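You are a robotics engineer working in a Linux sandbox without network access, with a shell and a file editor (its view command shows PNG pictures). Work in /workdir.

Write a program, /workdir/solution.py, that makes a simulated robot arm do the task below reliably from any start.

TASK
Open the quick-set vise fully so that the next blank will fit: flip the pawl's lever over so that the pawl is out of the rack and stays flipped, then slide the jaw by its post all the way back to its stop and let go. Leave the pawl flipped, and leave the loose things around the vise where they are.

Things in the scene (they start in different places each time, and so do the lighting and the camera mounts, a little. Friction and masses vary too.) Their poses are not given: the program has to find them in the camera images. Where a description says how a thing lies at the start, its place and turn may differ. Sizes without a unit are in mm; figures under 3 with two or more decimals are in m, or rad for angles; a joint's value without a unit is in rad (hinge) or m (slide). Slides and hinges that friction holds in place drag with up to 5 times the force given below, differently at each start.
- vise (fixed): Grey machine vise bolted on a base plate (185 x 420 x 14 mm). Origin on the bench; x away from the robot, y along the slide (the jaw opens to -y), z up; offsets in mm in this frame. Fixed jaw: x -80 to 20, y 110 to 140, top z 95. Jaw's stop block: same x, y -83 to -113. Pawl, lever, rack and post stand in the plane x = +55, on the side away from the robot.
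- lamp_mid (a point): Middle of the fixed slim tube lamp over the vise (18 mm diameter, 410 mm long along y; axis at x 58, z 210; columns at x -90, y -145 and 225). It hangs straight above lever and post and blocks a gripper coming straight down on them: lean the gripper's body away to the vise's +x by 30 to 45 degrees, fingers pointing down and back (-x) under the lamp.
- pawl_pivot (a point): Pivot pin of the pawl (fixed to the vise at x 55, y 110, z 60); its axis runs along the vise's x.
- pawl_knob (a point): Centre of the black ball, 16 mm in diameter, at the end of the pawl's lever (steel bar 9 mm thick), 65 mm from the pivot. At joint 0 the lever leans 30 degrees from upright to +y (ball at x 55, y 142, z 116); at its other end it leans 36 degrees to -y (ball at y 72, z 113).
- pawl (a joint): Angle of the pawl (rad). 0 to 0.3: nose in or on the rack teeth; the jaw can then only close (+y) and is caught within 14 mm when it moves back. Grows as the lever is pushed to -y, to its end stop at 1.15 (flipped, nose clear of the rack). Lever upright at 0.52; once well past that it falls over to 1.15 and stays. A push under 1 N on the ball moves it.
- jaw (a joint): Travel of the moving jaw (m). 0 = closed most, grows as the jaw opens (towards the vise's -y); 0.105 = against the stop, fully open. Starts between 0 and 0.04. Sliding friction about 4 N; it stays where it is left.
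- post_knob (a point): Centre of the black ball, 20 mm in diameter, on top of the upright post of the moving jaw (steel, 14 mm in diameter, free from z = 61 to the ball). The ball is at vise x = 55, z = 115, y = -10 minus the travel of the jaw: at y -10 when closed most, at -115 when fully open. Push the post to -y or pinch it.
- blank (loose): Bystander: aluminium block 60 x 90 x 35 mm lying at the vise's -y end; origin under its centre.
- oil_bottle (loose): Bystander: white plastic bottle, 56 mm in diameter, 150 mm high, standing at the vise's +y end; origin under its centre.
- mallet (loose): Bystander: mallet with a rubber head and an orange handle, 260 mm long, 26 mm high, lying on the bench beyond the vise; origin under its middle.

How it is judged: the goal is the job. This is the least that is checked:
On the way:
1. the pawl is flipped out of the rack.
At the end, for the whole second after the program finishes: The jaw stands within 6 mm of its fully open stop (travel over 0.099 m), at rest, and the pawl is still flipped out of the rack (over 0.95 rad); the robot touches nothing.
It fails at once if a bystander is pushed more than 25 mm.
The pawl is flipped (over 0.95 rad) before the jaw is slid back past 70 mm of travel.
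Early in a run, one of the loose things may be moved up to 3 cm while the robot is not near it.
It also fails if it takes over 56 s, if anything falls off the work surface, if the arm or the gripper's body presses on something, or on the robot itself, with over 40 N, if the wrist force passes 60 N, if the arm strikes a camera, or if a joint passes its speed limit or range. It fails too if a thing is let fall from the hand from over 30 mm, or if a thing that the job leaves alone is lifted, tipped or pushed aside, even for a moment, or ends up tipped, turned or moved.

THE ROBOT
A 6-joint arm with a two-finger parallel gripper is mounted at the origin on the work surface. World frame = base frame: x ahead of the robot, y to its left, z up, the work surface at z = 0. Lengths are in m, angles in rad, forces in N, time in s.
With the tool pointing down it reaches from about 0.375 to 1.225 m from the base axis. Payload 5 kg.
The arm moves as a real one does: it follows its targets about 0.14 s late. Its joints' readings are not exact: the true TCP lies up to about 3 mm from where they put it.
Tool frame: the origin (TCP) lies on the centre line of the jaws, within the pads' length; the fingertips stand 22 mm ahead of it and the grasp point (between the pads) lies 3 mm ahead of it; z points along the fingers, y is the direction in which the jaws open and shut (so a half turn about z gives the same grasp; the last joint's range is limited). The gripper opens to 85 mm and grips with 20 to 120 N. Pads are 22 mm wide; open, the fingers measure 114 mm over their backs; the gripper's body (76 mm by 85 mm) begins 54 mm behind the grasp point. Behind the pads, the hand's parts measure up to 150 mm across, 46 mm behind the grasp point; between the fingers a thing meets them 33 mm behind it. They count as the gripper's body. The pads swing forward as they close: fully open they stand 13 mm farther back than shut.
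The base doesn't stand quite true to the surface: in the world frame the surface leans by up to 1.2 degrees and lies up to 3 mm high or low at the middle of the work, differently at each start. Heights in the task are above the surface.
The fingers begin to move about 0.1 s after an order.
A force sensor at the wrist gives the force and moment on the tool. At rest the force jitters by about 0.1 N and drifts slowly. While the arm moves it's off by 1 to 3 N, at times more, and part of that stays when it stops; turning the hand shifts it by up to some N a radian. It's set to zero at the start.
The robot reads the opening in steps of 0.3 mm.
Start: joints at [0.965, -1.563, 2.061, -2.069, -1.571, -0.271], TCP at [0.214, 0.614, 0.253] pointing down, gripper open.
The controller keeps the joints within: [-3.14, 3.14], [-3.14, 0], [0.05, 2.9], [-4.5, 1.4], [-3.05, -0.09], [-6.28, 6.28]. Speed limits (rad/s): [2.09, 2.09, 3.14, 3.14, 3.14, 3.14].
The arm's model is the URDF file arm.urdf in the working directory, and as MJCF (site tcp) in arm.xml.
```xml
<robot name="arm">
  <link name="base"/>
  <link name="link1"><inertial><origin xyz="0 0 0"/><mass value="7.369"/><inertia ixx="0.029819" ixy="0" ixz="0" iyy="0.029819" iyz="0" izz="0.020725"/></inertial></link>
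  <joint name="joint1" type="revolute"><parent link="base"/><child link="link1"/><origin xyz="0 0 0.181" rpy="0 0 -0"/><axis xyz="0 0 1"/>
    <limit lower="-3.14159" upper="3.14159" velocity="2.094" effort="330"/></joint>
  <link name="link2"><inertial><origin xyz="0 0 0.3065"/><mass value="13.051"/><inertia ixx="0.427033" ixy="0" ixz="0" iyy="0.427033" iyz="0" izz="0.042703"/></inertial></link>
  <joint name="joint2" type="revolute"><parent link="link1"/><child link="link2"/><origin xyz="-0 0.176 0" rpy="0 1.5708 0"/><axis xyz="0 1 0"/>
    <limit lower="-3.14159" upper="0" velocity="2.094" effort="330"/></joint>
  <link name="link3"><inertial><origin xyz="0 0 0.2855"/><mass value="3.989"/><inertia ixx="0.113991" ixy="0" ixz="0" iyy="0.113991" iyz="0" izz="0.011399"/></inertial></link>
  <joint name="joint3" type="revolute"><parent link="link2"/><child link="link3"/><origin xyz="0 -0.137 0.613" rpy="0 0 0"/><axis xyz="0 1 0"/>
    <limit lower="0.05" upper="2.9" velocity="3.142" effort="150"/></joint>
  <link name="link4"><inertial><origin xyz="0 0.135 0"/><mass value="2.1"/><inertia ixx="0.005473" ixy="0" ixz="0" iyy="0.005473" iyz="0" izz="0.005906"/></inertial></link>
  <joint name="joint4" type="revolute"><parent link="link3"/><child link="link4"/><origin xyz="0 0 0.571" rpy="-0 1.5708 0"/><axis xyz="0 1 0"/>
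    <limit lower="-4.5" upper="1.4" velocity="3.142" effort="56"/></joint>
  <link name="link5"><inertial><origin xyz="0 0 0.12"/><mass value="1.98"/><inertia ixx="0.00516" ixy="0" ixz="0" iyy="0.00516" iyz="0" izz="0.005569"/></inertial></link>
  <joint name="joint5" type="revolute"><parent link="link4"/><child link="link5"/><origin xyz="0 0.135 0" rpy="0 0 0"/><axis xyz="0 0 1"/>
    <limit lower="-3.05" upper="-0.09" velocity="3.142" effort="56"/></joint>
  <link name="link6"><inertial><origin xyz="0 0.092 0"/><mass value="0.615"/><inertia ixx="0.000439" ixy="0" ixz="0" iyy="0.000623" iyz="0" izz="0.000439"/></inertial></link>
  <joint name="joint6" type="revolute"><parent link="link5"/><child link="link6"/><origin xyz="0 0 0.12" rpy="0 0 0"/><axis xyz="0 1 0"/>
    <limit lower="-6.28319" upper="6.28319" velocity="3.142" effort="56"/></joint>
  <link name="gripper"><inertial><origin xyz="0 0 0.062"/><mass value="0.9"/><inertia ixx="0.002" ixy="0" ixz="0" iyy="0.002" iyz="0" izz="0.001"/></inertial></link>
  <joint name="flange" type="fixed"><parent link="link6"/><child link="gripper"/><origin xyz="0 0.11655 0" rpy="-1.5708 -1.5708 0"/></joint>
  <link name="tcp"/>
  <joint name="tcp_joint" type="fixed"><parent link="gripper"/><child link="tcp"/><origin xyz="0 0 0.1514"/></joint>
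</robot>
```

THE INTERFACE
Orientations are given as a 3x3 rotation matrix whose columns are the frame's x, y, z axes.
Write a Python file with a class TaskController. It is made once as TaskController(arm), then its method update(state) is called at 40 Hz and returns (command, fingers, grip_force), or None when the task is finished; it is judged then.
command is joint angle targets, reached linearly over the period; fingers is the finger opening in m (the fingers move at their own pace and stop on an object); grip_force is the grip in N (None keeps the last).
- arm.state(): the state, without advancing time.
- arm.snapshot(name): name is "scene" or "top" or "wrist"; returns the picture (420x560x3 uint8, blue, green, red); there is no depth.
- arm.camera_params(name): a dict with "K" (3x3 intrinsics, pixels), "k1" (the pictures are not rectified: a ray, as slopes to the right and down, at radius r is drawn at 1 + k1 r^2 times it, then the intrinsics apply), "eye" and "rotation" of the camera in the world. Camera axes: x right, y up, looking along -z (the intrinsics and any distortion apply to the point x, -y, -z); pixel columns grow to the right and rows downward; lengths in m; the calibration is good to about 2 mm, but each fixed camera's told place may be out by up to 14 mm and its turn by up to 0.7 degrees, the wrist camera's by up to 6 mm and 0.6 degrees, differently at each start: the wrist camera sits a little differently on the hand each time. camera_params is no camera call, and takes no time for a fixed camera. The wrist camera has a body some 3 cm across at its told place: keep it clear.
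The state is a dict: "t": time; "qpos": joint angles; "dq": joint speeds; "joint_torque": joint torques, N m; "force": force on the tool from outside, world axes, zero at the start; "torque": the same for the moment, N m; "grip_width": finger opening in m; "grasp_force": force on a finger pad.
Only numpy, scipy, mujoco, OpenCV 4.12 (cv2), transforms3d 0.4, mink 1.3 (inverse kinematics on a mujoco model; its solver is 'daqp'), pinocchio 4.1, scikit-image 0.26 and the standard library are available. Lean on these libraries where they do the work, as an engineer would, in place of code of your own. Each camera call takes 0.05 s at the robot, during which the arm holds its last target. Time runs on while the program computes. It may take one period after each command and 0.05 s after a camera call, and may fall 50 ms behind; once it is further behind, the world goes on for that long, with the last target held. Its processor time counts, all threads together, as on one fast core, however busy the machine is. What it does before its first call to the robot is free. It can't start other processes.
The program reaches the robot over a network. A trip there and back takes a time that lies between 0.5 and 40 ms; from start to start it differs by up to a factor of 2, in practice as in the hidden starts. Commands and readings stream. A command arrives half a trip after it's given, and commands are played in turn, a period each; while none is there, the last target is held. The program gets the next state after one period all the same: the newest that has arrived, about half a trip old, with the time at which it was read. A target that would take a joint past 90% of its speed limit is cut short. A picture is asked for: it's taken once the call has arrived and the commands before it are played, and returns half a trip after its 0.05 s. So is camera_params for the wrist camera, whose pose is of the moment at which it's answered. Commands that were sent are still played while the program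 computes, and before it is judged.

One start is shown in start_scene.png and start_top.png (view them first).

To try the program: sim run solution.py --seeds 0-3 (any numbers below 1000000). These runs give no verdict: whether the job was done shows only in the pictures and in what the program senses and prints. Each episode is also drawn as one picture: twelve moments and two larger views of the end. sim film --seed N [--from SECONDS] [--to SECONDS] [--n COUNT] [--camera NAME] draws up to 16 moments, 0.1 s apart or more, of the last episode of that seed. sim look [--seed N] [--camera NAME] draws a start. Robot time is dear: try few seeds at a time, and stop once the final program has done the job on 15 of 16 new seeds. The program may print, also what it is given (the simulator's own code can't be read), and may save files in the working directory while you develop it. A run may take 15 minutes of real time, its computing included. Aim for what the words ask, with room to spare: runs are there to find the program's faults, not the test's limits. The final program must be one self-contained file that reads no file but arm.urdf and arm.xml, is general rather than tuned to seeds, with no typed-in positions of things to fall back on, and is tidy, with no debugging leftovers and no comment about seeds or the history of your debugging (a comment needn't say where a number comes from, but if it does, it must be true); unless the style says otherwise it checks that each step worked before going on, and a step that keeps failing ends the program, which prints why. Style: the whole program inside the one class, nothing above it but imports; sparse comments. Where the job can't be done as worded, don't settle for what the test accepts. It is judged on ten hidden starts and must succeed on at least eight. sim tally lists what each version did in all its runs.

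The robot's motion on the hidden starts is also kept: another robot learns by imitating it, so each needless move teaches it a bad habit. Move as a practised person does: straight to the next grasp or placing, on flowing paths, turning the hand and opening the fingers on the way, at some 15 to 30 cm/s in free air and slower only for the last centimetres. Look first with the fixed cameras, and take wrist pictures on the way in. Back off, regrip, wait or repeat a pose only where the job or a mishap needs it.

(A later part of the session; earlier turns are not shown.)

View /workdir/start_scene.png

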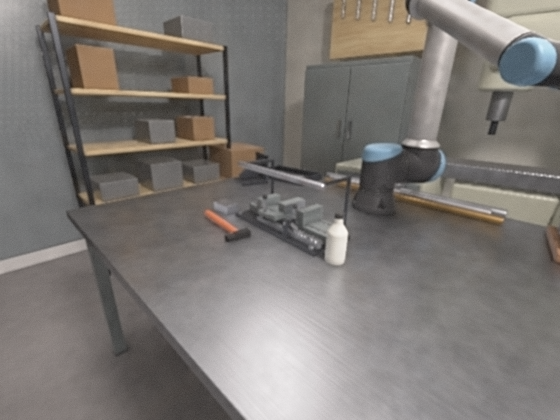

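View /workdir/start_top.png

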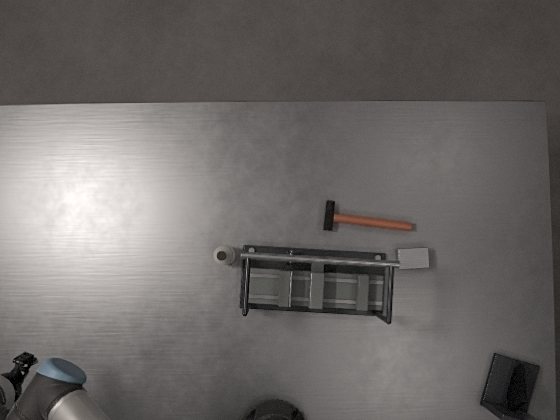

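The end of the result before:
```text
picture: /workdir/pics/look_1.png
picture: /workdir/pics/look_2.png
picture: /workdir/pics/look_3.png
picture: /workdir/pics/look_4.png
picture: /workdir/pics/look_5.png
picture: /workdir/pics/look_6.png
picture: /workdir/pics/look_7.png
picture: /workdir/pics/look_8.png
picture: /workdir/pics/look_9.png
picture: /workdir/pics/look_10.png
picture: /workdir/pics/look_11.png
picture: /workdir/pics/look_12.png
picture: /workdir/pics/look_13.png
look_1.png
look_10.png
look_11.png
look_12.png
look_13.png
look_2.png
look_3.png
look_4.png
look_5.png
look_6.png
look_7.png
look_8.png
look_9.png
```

```bash
cd /workdir; python3 -c "
import cv2,numpy as np
im=[cv2.imread(f'pics/look_{i}.png') for i in range(1,14)]
print([i.shape for i in im])
cv2.imwrite('/tmp/a.png',np.vstack([np.hstack(im[0:6:2]),np.hstack(im[6:12:2])]))
cv2.imwrite('/tmp/b.png',np.vstack([np.hstack(im[1:6:2]),np.hstack(im[7:12:2])]))"
```

View /tmp/a.png

View /tmp/b.png

View /workdir/pics/look_13.png

```text
[(420, 560, 3), (420, 560, 3), (420, 560, 3), (420, 560, 3), (420, 560, 3), (420, 560, 3), (420, 560, 3), (420, 560, 3), (420, 560, 3), (420, 560, 3), (420, 560, 3), (420, 560, 3), (420, 560, 3)]
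```

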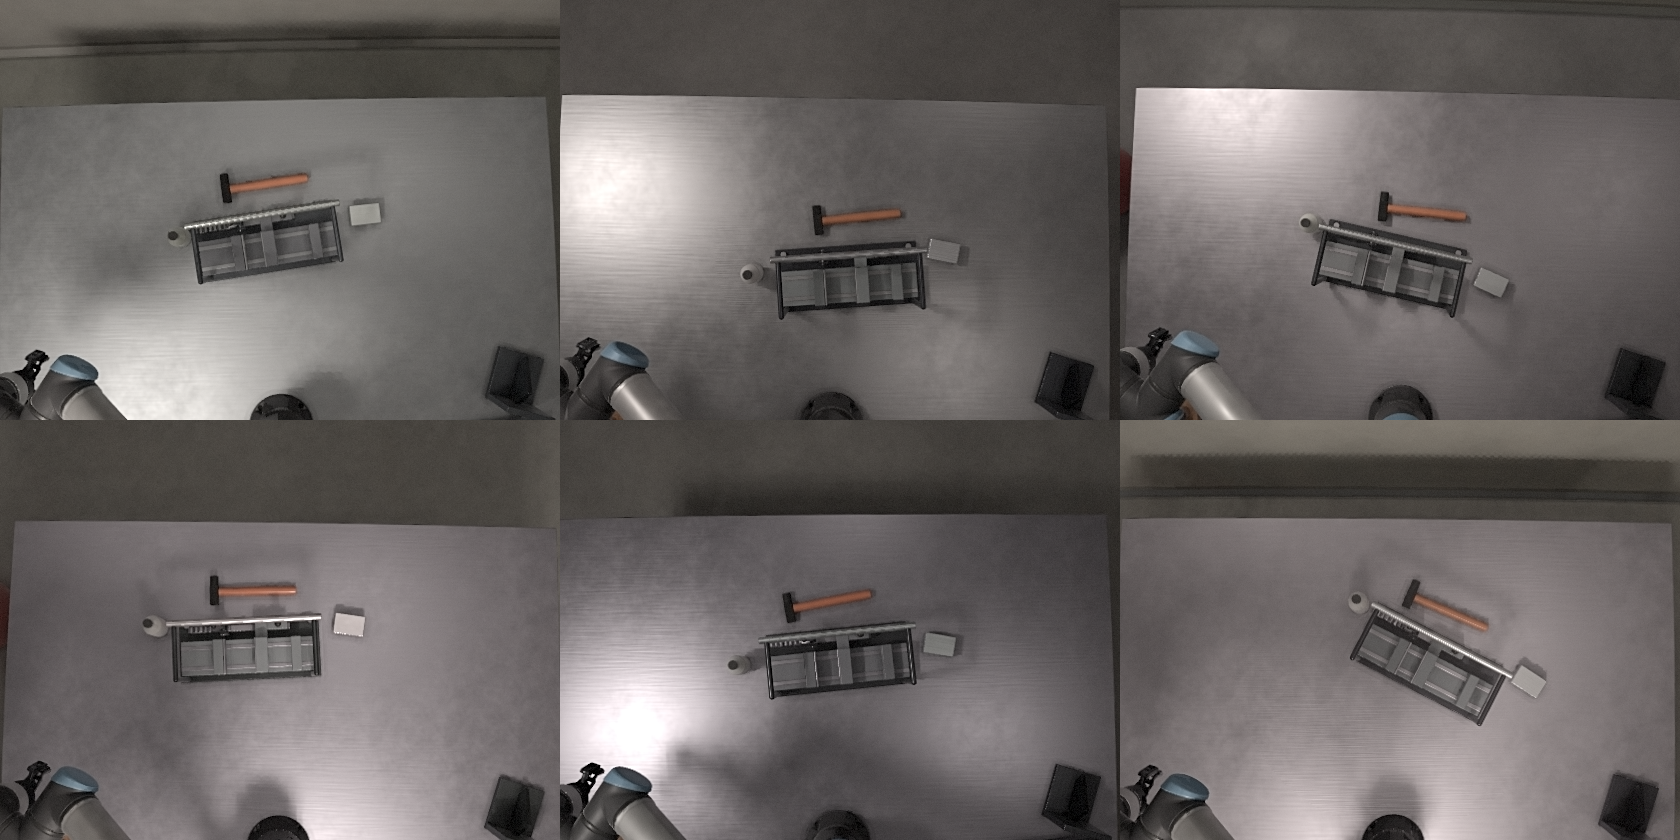

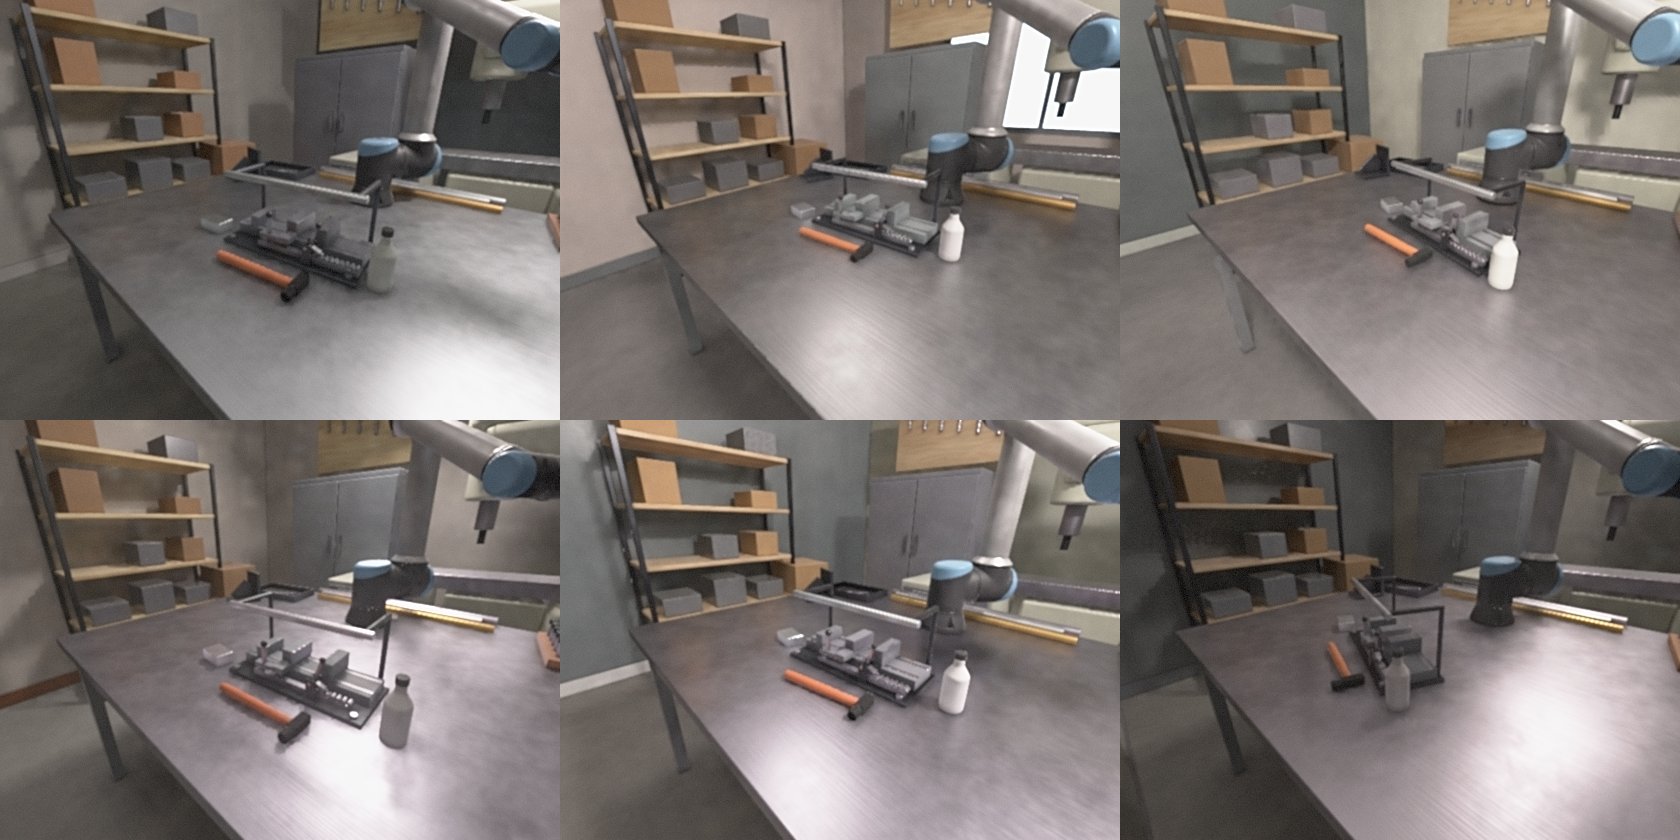

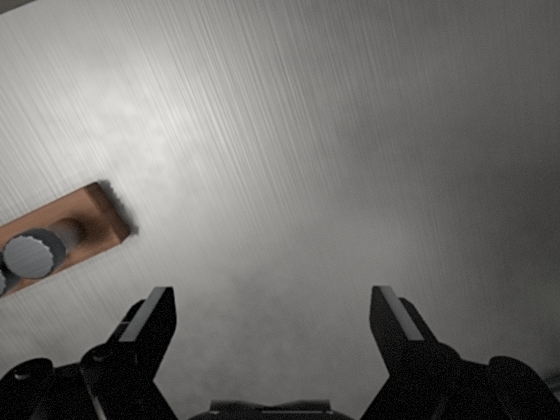

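```bash
cd /workdir; mkdir -p dev data; cat > dev/probe.py <<'E'
import numpy as np, pickle, time, os
class TaskController:
    def __init__(s, arm):
        d={'state':arm.state()}
        for n in ('top','scene','wrist'):
            d[n]=(arm.snapshot(n),arm.camera_params(n))
            print(n,d[n][1])
        print(d['state'])
        k=len(os.listdir('/workdir/data'))
        pickle.dump(d,open(f'/workdir/data/p_{time.time():.3f}.pkl','wb'))
    def update(s,st): return None
E
sim run dev/probe.py --seeds 1-6; ls data
```

```text
seed 1: ran (1.54 s)
  peaks (forces smoothed over 0.04 s; joint_speed as a share of its limit): {'wrist_N': 0.02, 'joint_speed': 0.0}
  printed:
    top {'K': array([[542.71614381,   0.        , 278.44170303],
           [  0.        , 542.71614381, 214.77395714],
           [  0.        ,   0.        ,   1.        ]]), 'k1': -0.06999989109649213, 'eye': array([0.52945339, 0.00745824, 1.62283223]), 'rotation': array([[-0.02001368,  0.99848277, -0.05129925],
           [-0.99977627, -0.0203382 , -0.00581179],
           [-0.0068463 ,  0.05117146,  0.99866642]])}
    scene {'K': array([[278.67941254,   0.        , 280.74903046],
           [  0.        , 278.67941254, 209.78746796],
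           [  0.        ,   0.        ,   1.        ]]), 'k1': -0.012591547052316163, 'eye': array([1.1280217 , 0.46881295, 0.38521466]), 'rotation': array([[-0.66636883, -0.25364863,  0.70115259],
           [ 0.74536383, -0.25136655,  0.61745252],
           [ 0.01963032,  0.9340649 ,  0.35656334]])}
    wrist {'K': array([[337.52320177,   0.        , 276.85991506],
           [  0.        , 337.52320177, 213.90853568],
           [  0.        ,   0.        ,   1.        ]]), 'k1': 0.01658263216648238, 'eye': array([0.23851023, 0.69161729, 0.37464325]), 'rotation': array([[ 9.44404501e-01,  3.11830599e-01,  1.04220034e-01],
           [-3.28784965e-01,  8.94962927e-01,  3.01565590e-01],
           [ 7.64311752e-04, -3.19065881e-01,  9.47732230e-01]])}
    {'t': 0.0, 'qpos': array([ 0.96500045, -1.5632982 ,  2.06120045, -2.06880243, -1.57079992,
           -0.27099843]), 'dq': array([-3.02909844e-05,  1.13592143e-04, -6.23640349e-04, -1.09715226e-04,
            1.12738231e-03,  7.42695349e-04]), 'joint_torque': array([-9.15225163e-01, -4.16216827e+01, -4.16559309e+01, -4.13585677e+00,
           -3.33892551e-02,  3.86960976e-03]), 'force': array([0., 0., 0.]), 'torque': array([0.00720163, 0.00480081, 0.00271365]), 'grasp_force': 0.0, 'grip_width': 0.08544900000000001}
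seed 2: ran (1.54 s)
  peaks (forces smoothed over 0.04 s; joint_speed as a share of its limit): {'wrist_N': 0.04, 'joint_speed': 0.0}
  printed:
    top {'K': array([[542.71614381,   0.        , 278.44170303],
           [  0.        , 542.71614381, 214.77395714],
           [  0.        ,   0.        ,   1.        ]]), 'k1': -0.06999989109649213, 'eye': array([ 0.51526932, -0.00388351,  1.63490142]), 'rotation': array([[ 0.01329239,  0.997308  , -0.07211148],
           [-0.99990247,  0.01356673,  0.00331588],
           [ 0.00428527,  0.07206038,  0.99739107]])}
    scene {'K': array([[278.67941254,   0.        , 280.74903046],
           [  0.        , 278.67941254, 209.78746796],
           [  0.        ,   0.        ,   1.        ]]), 'k1': -0.012591547052316163, 'eye': array([1.13057896, 0.49420698, 0.42646105]), 'rotation': array([[-0.69321521, -0.29006978,  0.65978193],
           [ 0.72063663, -0.26417353,  0.64101107],
           [-0.01164102,  0.91982165,  0.39216402]])}
    wrist {'K': array([[337.52320177,   0.        , 276.85991506],
           [  0.        , 337.52320177, 213.90853568],
           [  0.        ,   0.        ,   1.        ]]), 'k1': 0.01658263216648238, 'eye': array([0.23851899, 0.69161556, 0.37464537]), 'rotation': array([[ 9.44404423e-01,  3.11830799e-01,  1.04220147e-01],
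           [-3.28785191e-01,  8.94962749e-01,  3.01565874e-01],
           [ 7.64378357e-04, -3.19066186e-01,  9.47732127e-01]])}
    {'t': 0.0, 'qpos': array([ 0.96500526, -1.56329813,  2.06120264, -2.06879933, -1.57080363,
           -0.27099538]), 'dq': array([-0.0002628 , -0.00028305,  0.0005242 ,  0.00033251,  0.00046257,
           -0.00059131]), 'joint_torque': array([ 2.19276653e-01, -4.33968001e+01, -4.11271862e+01, -4.08785272e+00,
           -2.13616778e-02, -3.03715040e-03]), 'force': array([0., 0., 0.]), 'torque': array([-0.00011055,  0.00104624,  0.00078896]), 'grasp_force': 0.0, 'grip_width': 0.08544900000000001}
seed 3: ran (1.52 s)
  peaks (forces smoothed over 0.04 s; joint_speed as a share of its limit): {'wrist_N': 0.04, 'joint_speed': 0.0}
  printed:
    top {'K': array([[542.71614381,   0.        , 278.44170303],
           [  0.        , 542.71614381, 214.77395714],
           [  0.        ,   0.        ,   1.        ]]), 'k1': -0.06999989109649213, 'eye': array([ 0.50070142, -0.0068936 ,  1.63077153]), 'rotation': array([[ 0.02380972,  0.99788182, -0.06053904],
           [-0.99969218,  0.02334297, -0.00840543],
           [-0.00697446,  0.06072053,  0.99813044]])}
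    scene {'K': array([[278.67941254,   0.        , 280.74903046],
           [  0.        , 278.67941254, 209.78746796],
           [  0.        ,   0.        ,   1.        ]]), 'k1': -0.012591547052316163, 'eye': array([1.1254578 , 0.48398681, 0.43099583]), 'rotation': array([[-0.68569435, -0.30331551,  0.66168192],
           [ 0.72762956, -0.26133408,  0.63423949],
           [-0.01945464,  0.91635375,  0.39989663]])}
    wrist {'K': array([[337.52320177,   0.        , 276.85991506],
           [  0.        , 337.52320177, 213.90853568],
           [  0.        ,   0.        ,   1.        ]]), 'k1': 0.01658263216648238, 'eye': array([0.23851008, 0.69161688, 0.37464279]), 'rotation': array([[ 9.44404530e-01,  3.11830488e-01,  1.04220107e-01],
           [-3.28784884e-01,  8.94962912e-01,  3.01565725e-01],
           [ 7.64256739e-04, -3.19066032e-01,  9.47732179e-01]])}
    {'t': 0.0, 'qpos': array([ 0.96500184, -1.56329879,  2.06119923, -2.06879969, -1.57079531,
           -0.2710001 ]), 'dq': array([-3.02206555e-04,  5.15689123e-04,  9.69359959e-05,  8.00243803e-04,
            2.84815142e-04, -5.12021094e-04]), 'joint_torque': array([ 1.07074583e+00, -4.35945237e+01, -4.10643830e+01, -4.07739599e+00,
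            1.77646124e-02, -5.34117502e-04]), 'force': array([0., 0., 0.]), 'torque': array([-0.00566944,  0.00088799,  0.00432196]), 'grasp_force': 0.0, 'grip_width': 0.08544900000000001}
seed 4: ran (1.57 s)
  peaks (forces smoothed over 0.04 s; joint_speed as a share of its limit): {'wrist_N': 0.03, 'joint_speed': 0.0}
  printed:
    top {'K': array([[542.71614381,   0.        , 278.44170303],
           [  0.        , 542.71614381, 214.77395714],
           [  0.        ,   0.        ,   1.        ]]), 'k1': -0.06999989109649213, 'eye': array([ 0.52435206, -0.00285692,  1.62544552]), 'rotation': array([[ 0.006647  ,  0.99826246, -0.05854808],
           [-0.99993408,  0.00608712, -0.00973597],
           [-0.00936266,  0.05860894,  0.99823711]])}
    scene {'K': array([[278.67941254,   0.        , 280.74903046],
           [  0.        , 278.67941254, 209.78746796],
           [  0.        ,   0.        ,   1.        ]]), 'k1': -0.012591547052316163, 'eye': array([1.13560899, 0.51059229, 0.42166361]), 'rotation': array([[-6.70772915e-01, -2.57773113e-01,  6.95425567e-01],
           [ 7.41662780e-01, -2.32969923e-01,  6.29016164e-01],
           [-1.30214002e-04,  9.37698265e-01,  3.47450639e-01]])}
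    wrist {'K': array([[337.52320177,   0.        , 276.85991506],
           [  0.        , 337.52320177, 213.90853568],
           [  0.        ,   0.        ,   1.        ]]), 'k1': 0.01658263216648238, 'eye': array([0.23850917, 0.69161767, 0.37464288]), 'rotation': array([[ 9.44404493e-01,  3.11830624e-01,  1.04220039e-01],
           [-3.28784991e-01,  8.94962840e-01,  3.01565823e-01],
           [ 7.64396975e-04, -3.19066103e-01,  9.47732155e-01]])}
    {'t': 0.0, 'qpos': array([ 0.96500148, -1.56329815,  2.06120171, -2.0687969 , -1.57079922,
           -0.27100033]), 'dq': array([-5.86034750e-05,  2.00500266e-04,  1.50542872e-04, -4.99925476e-04,
            1.65656352e-04,  9.92987368e-05]), 'joint_torque': array([-6.67429160e-01, -4.16871050e+01, -4.16447673e+01, -4.13378656e+00,
           -3.04736055e-02, -2.25328823e-03]), 'force': array([0., 0., 0.]), 'torque': array([ 0.00100572, -0.00188102,  0.00880226]), 'grasp_force': 0.0, 'grip_width': 0.08544900000000001}
seed 5: ran (1.51 s)
  peaks (forces smoothed over 0.04 s; joint_speed as a share of its limit): {'wrist_N': 0.03, 'joint_speed': 0.0}
  printed:
    top {'K': array([[542.71614381,   0.        , 278.44170303],
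           [  0.        , 542.71614381, 214.77395714],
           [  0.        ,   0.        ,   1.        ]]), 'k1': -0.06999989109649213, 'eye': array([ 0.51728138, -0.01277617,  1.61055858]), 'rotation': array([[-0.0215845 ,  0.99813541, -0.05709475],
           [-0.99976041, -0.02175698, -0.00240109],
           [-0.00363883,  0.05702924,  0.99836588]])}
    scene {'K': array([[278.67941254,   0.        , 280.74903046],
           [  0.        , 278.67941254, 209.78746796],
           [  0.        ,   0.        ,   1.        ]]), 'k1': -0.012591547052316163, 'eye': array([1.12563068, 0.47298861, 0.43015312]), 'rotation': array([[-0.70604927, -0.24270719,  0.66527261],
           [ 0.70731596, -0.28761998,  0.64573902],
           [ 0.03462019,  0.9264815 ,  0.37474455]])}
    wrist {'K': array([[337.52320177,   0.        , 276.85991506],
           [  0.        , 337.52320177, 213.90853568],
           [  0.        ,   0.        ,   1.        ]]), 'k1': 0.01658263216648238, 'eye': array([0.23851658, 0.69161638, 0.37464505]), 'rotation': array([[ 9.44404600e-01,  3.11830317e-01,  1.04219984e-01],
           [-3.28784683e-01,  8.94962926e-01,  3.01565903e-01],
           [ 7.64369285e-04, -3.19066161e-01,  9.47732136e-01]])}
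    {'t': 0.0, 'qpos': array([ 0.96500217, -1.56330176,  2.06120092, -2.06880501, -1.57079848,
           -0.2710045 ]), 'dq': array([ 2.86182327e-04,  8.32888530e-04, -3.23317253e-04, -8.83238466e-04,
            3.67081355e-05, -3.33126426e-05]), 'joint_torque': array([ 2.28403004e-02, -4.34439916e+01, -4.11202775e+01, -4.08315560e+00,
           -3.64867130e-02,  1.91552830e-03]), 'force': array([0., 0., 0.]), 'torque': array([-0.00847121, -0.00297942, -0.00072271]), 'grasp_force': 0.0, 'grip_width': 0.08544900000000001}
seed 6: ran (1.56 s)
  peaks (forces smoothed over 0.04 s; joint_speed as a share of its limit): {'wrist_N': 0.03, 'joint_speed': 0.0}
  printed:
    top {'K': array([[542.71614381,   0.        , 278.44170303],
           [  0.        , 542.71614381, 214.77395714],
           [  0.        ,   0.        ,   1.        ]]), 'k1': -0.06999989109649213, 'eye': array([ 0.56342142, -0.01472791,  1.62264866]), 'rotation': array([[ 0.0159349 ,  0.9992115 , -0.03636567],
           [-0.99986702,  0.01605041,  0.00288673],
           [ 0.00346814,  0.03631483,  0.99933438]])}
    scene {'K': array([[278.67941254,   0.        , 280.74903046],
           [  0.        , 278.67941254, 209.78746796],
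           [  0.        ,   0.        ,   1.        ]]), 'k1': -0.012591547052316163, 'eye': array([1.12501744, 0.48690366, 0.42864843]), 'rotation': array([[-0.68283429, -0.27123442,  0.67835774],
           [ 0.73046264, -0.26963232,  0.62747331],
           [ 0.01271481,  0.92397527,  0.3822408 ]])}
    wrist {'K': array([[337.52320177,   0.        , 276.85991506],
           [  0.        , 337.52320177, 213.90853568],
           [  0.        ,   0.        ,   1.        ]]), 'k1': 0.01658263216648238, 'eye': array([0.23850979, 0.69161699, 0.37464283]), 'rotation': array([[ 9.44404489e-01,  3.11830676e-01,  1.04219915e-01],
           [-3.28785001e-01,  8.94962867e-01,  3.01565731e-01],
           [ 7.64492346e-04, -3.19065975e-01,  9.47732198e-01]])}
    {'t': 0.0, 'qpos': array([ 0.96499678, -1.56330227,  2.06120065, -2.06880118, -1.57080487,
           -0.27099585]), 'dq': array([-4.72707642e-04,  5.76904546e-04,  5.47152255e-04, -7.84814398e-04,
           -3.54788822e-06,  3.48579920e-04]), 'joint_torque': array([-7.77857855e-01, -4.20098791e+01, -4.15465379e+01, -4.12092758e+00,
           -3.51566848e-02,  1.70050163e-03]), 'force': array([0., 0., 0.]), 'torque': array([ 0.00104778, -0.00566907,  0.00390903]), 'grasp_force': 0.0, 'grip_width': 0.08544900000000001}
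6 run
p_1799219738.577.pkl
p_1799219738.614.pkl
p_1799219738.734.pkl
p_1799219738.772.pkl
p_1799219740.277.pkl
p_1799219740.484.pkl
```

```bash
cd /workdir; cat > dev/u.py <<'E'
import numpy as np, cv2, pickle, glob, mujoco
def proj(c,P):
    p=(np.asarray(P,float)-c['eye'])@c['rotation']
    s=np.stack([p[...,0],-p[...,1]],-1)/-p[...,2:3]
    s=s*(1+c['k1']*(s**2).sum(-1,keepdims=True))
    return s*c['K'][0,0]+c['K'][:2,2]
def ray(c,uv):
    d=(np.asarray(uv,float)-c['K'][:2,2])/c['K'][0,0];s=d.copy()
    for _ in range(8): s=d/(1+c['k1']*(s**2).sum(-1,keepdims=True))
    v=np.concatenate([s[...,:1],-s[...,1:],-np.ones_like(s[...,:1])],-1)@c['rotation'].T
    return v/np.linalg.norm(v,axis=-1,keepdims=True)
def hit(c,uv,z):
    r=ray(c,uv);return c['eye']+r*((z-c['eye'][2])/r[...,2:3])
m=mujoco.MjModel.from_xml_path('/workdir/arm.xml');dd=mujoco.MjData(m)
def fk(q):
    dd.qpos[:]=q;mujoco.mj_kinematics(m,dd);return dd.site_xpos[0].copy(),dd.site_xmat[0].reshape(3,3).copy()
E
cd dev; python3 -c "
from u import *
np.set_printoptions(precision=4,suppress=True)
D=[pickle.load(open(f,'rb')) for f in sorted(glob.glob('../data/p_*'))]
p,R=fk(D[0]['state']['qpos']);c=D[0]['wrist'][1]
print(p,R,R.T@(c['eye']-p),R.T@c['rotation'],sep='\n')
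out=[]
for d in D:
    im,c=d['top']
    X,Y=np.meshgrid(np.arange(0.85,0.2,-0.001),np.arange(0.4,-0.45,-0.001),indexing='ij')
    uv=proj(c,np.stack([X,Y,X*0+0.014],-1)).astype(np.float32)
    out.append(cv2.remap(im,uv[...,0],uv[...,1],cv2.INTER_CUBIC))
cv2.imwrite('/tmp/a.png',np.vstack([np.hstack(out[0:2]),np.hstack(out[2:4]),np.hstack(out[4:6])]))
cv2.imwrite('/tmp/b.png',np.vstack([np.hstack([d['wrist'][0] for d in D[:3]]),np.hstack([d['wrist'][0] for d in D[3:]])]))
"
```

View /tmp/a.png

View /tmp/b.png

```text
[0.2136 0.6139 0.2533]
[[ 0.3286  0.9445  0.0001]
 [ 0.9445 -0.3286  0.0001]
 [ 0.0001  0.     -1.    ]]
[ 0.0816 -0.002  -0.1213]
[[-0.0002  0.9477  0.3191]
 [ 1.      0.0004 -0.0006]
 [-0.0007  0.3191 -0.9477]]
```

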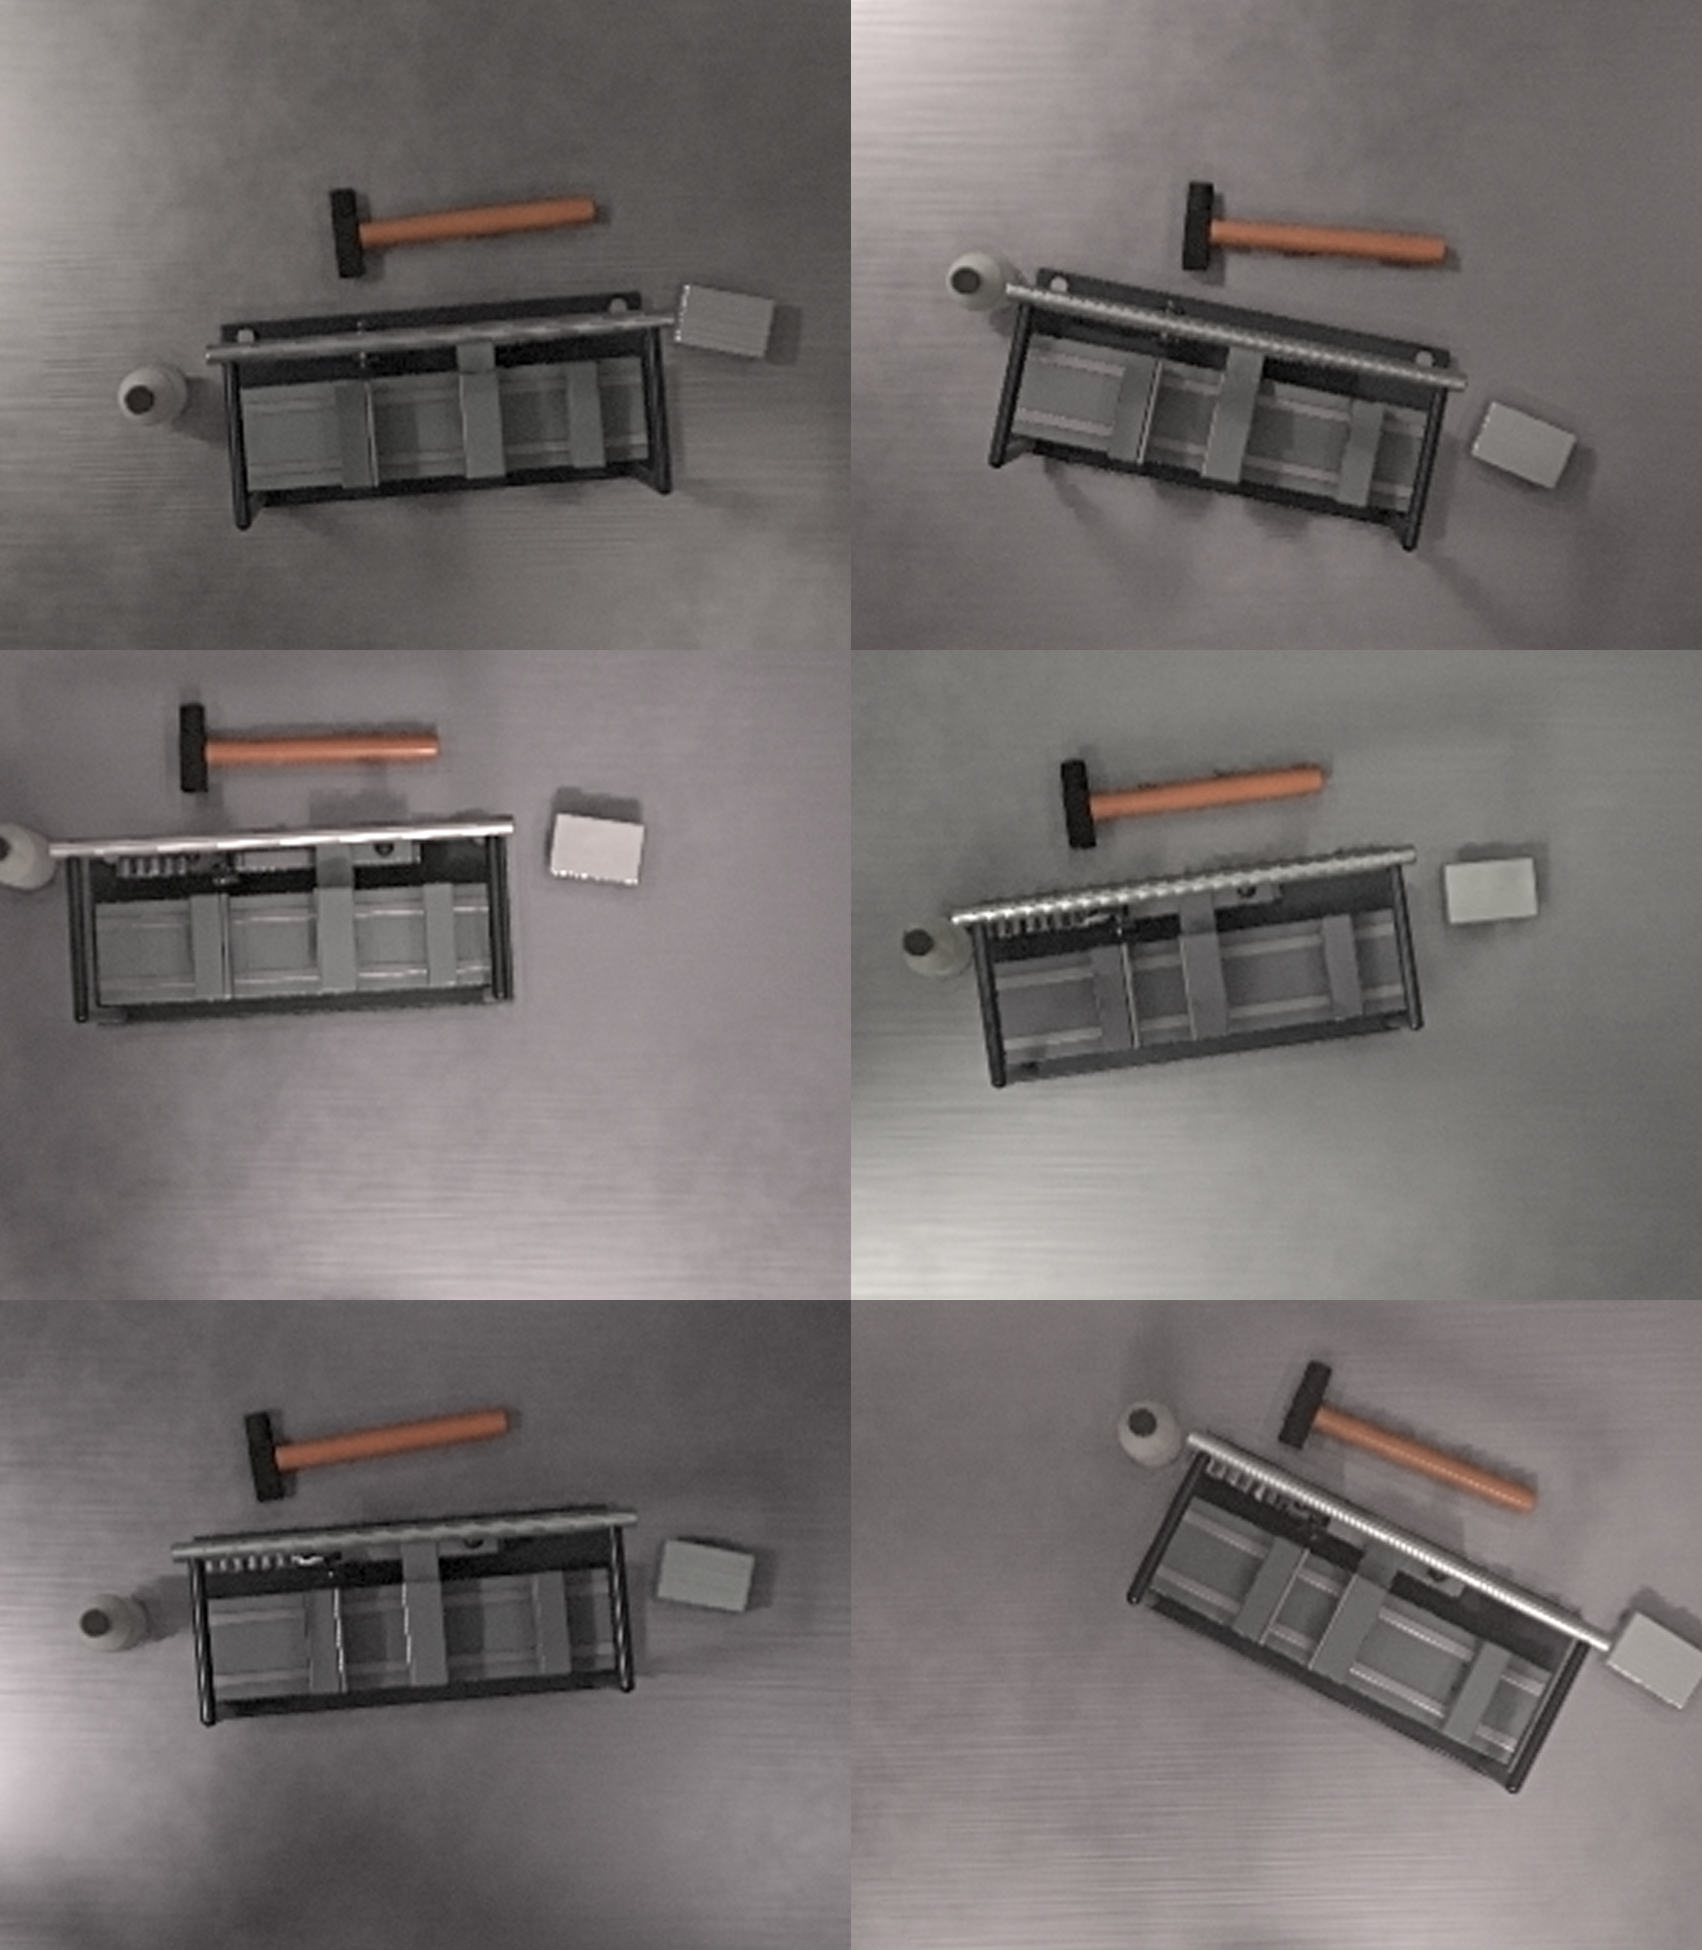

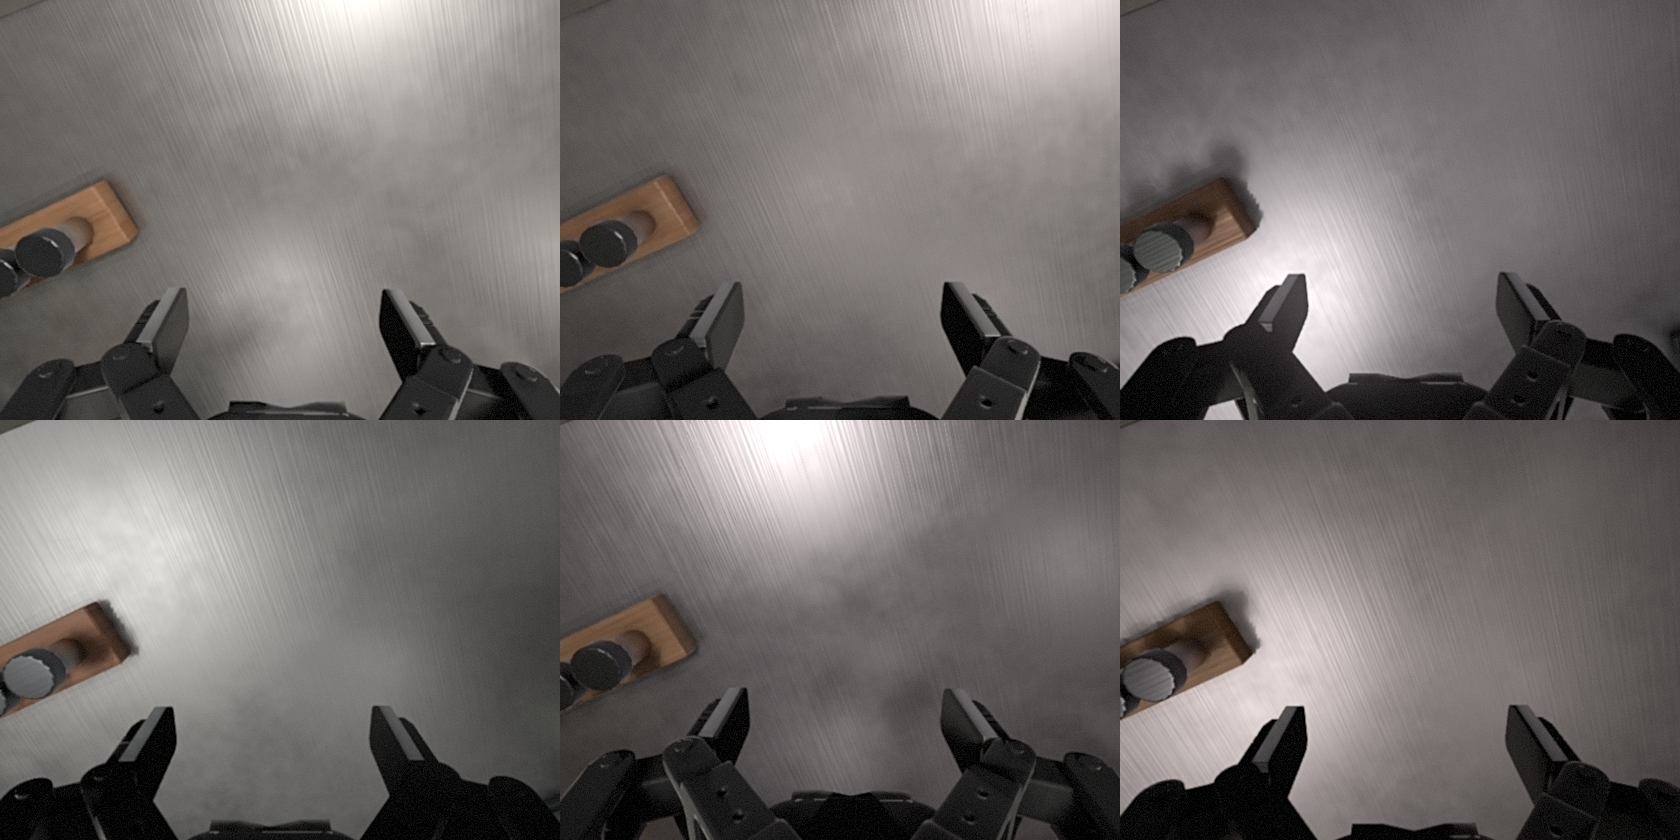

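```bash
cd /workdir/dev; cat > coarse.py <<'E'
from u import *
import time
def Rz(a): return np.array([[np.cos(a),-np.sin(a),0],[np.sin(a),np.cos(a),0],[0,0,1]])
PX=0.005
def templ(yaw):
    g=np.arange(-52,53)*PX
    X,Y=np.meshgrid(g,g,indexing='ij')
    x=np.cos(yaw)*X+np.sin(yaw)*Y-0.0075; y=-np.sin(yaw)*X+np.cos(yaw)*Y+0.04
    box=lambda a,b,c,d:((x>a)&(x<b)&(y>c)&(y<d)).astype(np.float32)
    t=-box(-.1,.085,-.17,.25)+box(-.08,.02,-.15,.23)
    t=cv2.GaussianBlur(t,(0,0),1)
    return t-cv2.GaussianBlur(t,(0,0),4)
YAW=np.radians(np.arange(-48,49,3));T=[templ(a) for a in YAW]
def coarse(im,c):
    xs=np.arange(0.05,1.1,PX);ys=np.arange(-.6,.6,PX)
    X,Y=np.meshgrid(xs,ys,indexing='ij')
    uv=proj(c,np.stack([X,Y,X*0+0.025],-1)).astype(np.float32)
    g=cv2.GaussianBlur(np.log(im.mean(2,dtype=np.float32)+10),(0,0),.8)
    r=cv2.remap(g,uv[...,0],uv[...,1],cv2.INTER_LINEAR,borderMode=cv2.BORDER_REPLICATE)
    r=np.clip(r-cv2.GaussianBlur(r,(0,0),4),-.3,.3)
    best=[]
    for a,t in zip(YAW,T):
        s=cv2.matchTemplate(r,t,cv2.TM_CCORR)/(t**2).sum();_,v,_,(j,i)=cv2.minMaxLoc(s)
        best.append((v,a,xs[i+52],ys[j+52]))
    v,a,x,y=max(best)
    return np.array([x,y,0])-Rz(a)@[-.0075,.04,0],a,v
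def box(x0,x1,y0,y1,z):
    p=[(x0,y0,z),(x1,y0,z),(x1,y1,z),(x0,y1,z)];return [(p[i],p[(i+1)%4]) for i in range(4)]
SEG=np.array(box(-100,85,-170,250,14)+box(-80,20,110,140,95)+box(-80,20,-113,-83,95)+[((58,-165,210),(58,245,210)),((-90,-145,14),(-90,-145,210)),((-90,225,14),(-90,225,210)),((58,-145,210),(-90,-145,210)),((58,225,210),(-90,225,210))])/1000
if __name__=='__main__':
    out=[]
    for f in sorted(glob.glob('../data/p_*')):
        im,c=pickle.load(open(f,'rb'))['top'];t=time.process_time();p,a,v=coarse(im,c);print(p,np.degrees(a),v,time.process_time()-t)
        S=4;b=cv2.resize(im,None,fx=S,fy=S,interpolation=cv2.INTER_CUBIC)
        for s in SEG:
            uv=((proj(c,s@Rz(a).T+p)+.5)*S-.5).round().astype(int);cv2.line(b,tuple(uv[0]),tuple(uv[1]),(0,255,0),1)
        u,v=(proj(c,p+Rz(a)@[0,.04,.1])*S).astype(int);out.append(b[v-250:v+250,u-400:u+400])
    cv2.imwrite('/tmp/a.png',np.vstack([np.hstack(out[0:2]),np.hstack(out[2:4]),np.hstack(out[4:6])]))
E
python3 coarse.py
```

View /tmp/a.png

```text
[ 0.46164005 -0.07899691  0.        ] 6.000000000000001 0.5033340454101562 0.017343145999999976
[ 0.44901964 -0.01568524  0.        ] -12.000000000000002 0.5242534279823303 0.015668185999999973
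[0.58958316 0.06544734 0.        ] 3.0000000000000004 0.4144936203956604 0.015774025999999997
[0.54866504 0.02166572 0.        ] 9.0 0.36410990357398987 0.015577585999999921
[ 0.55164005 -0.04899691  0.        ] 6.000000000000001 0.4121280014514923 0.01566886600000006
[ 0.52852293 -0.15404519  0.        ] -27.0 0.39324742555618286 0.016187755999999998
```

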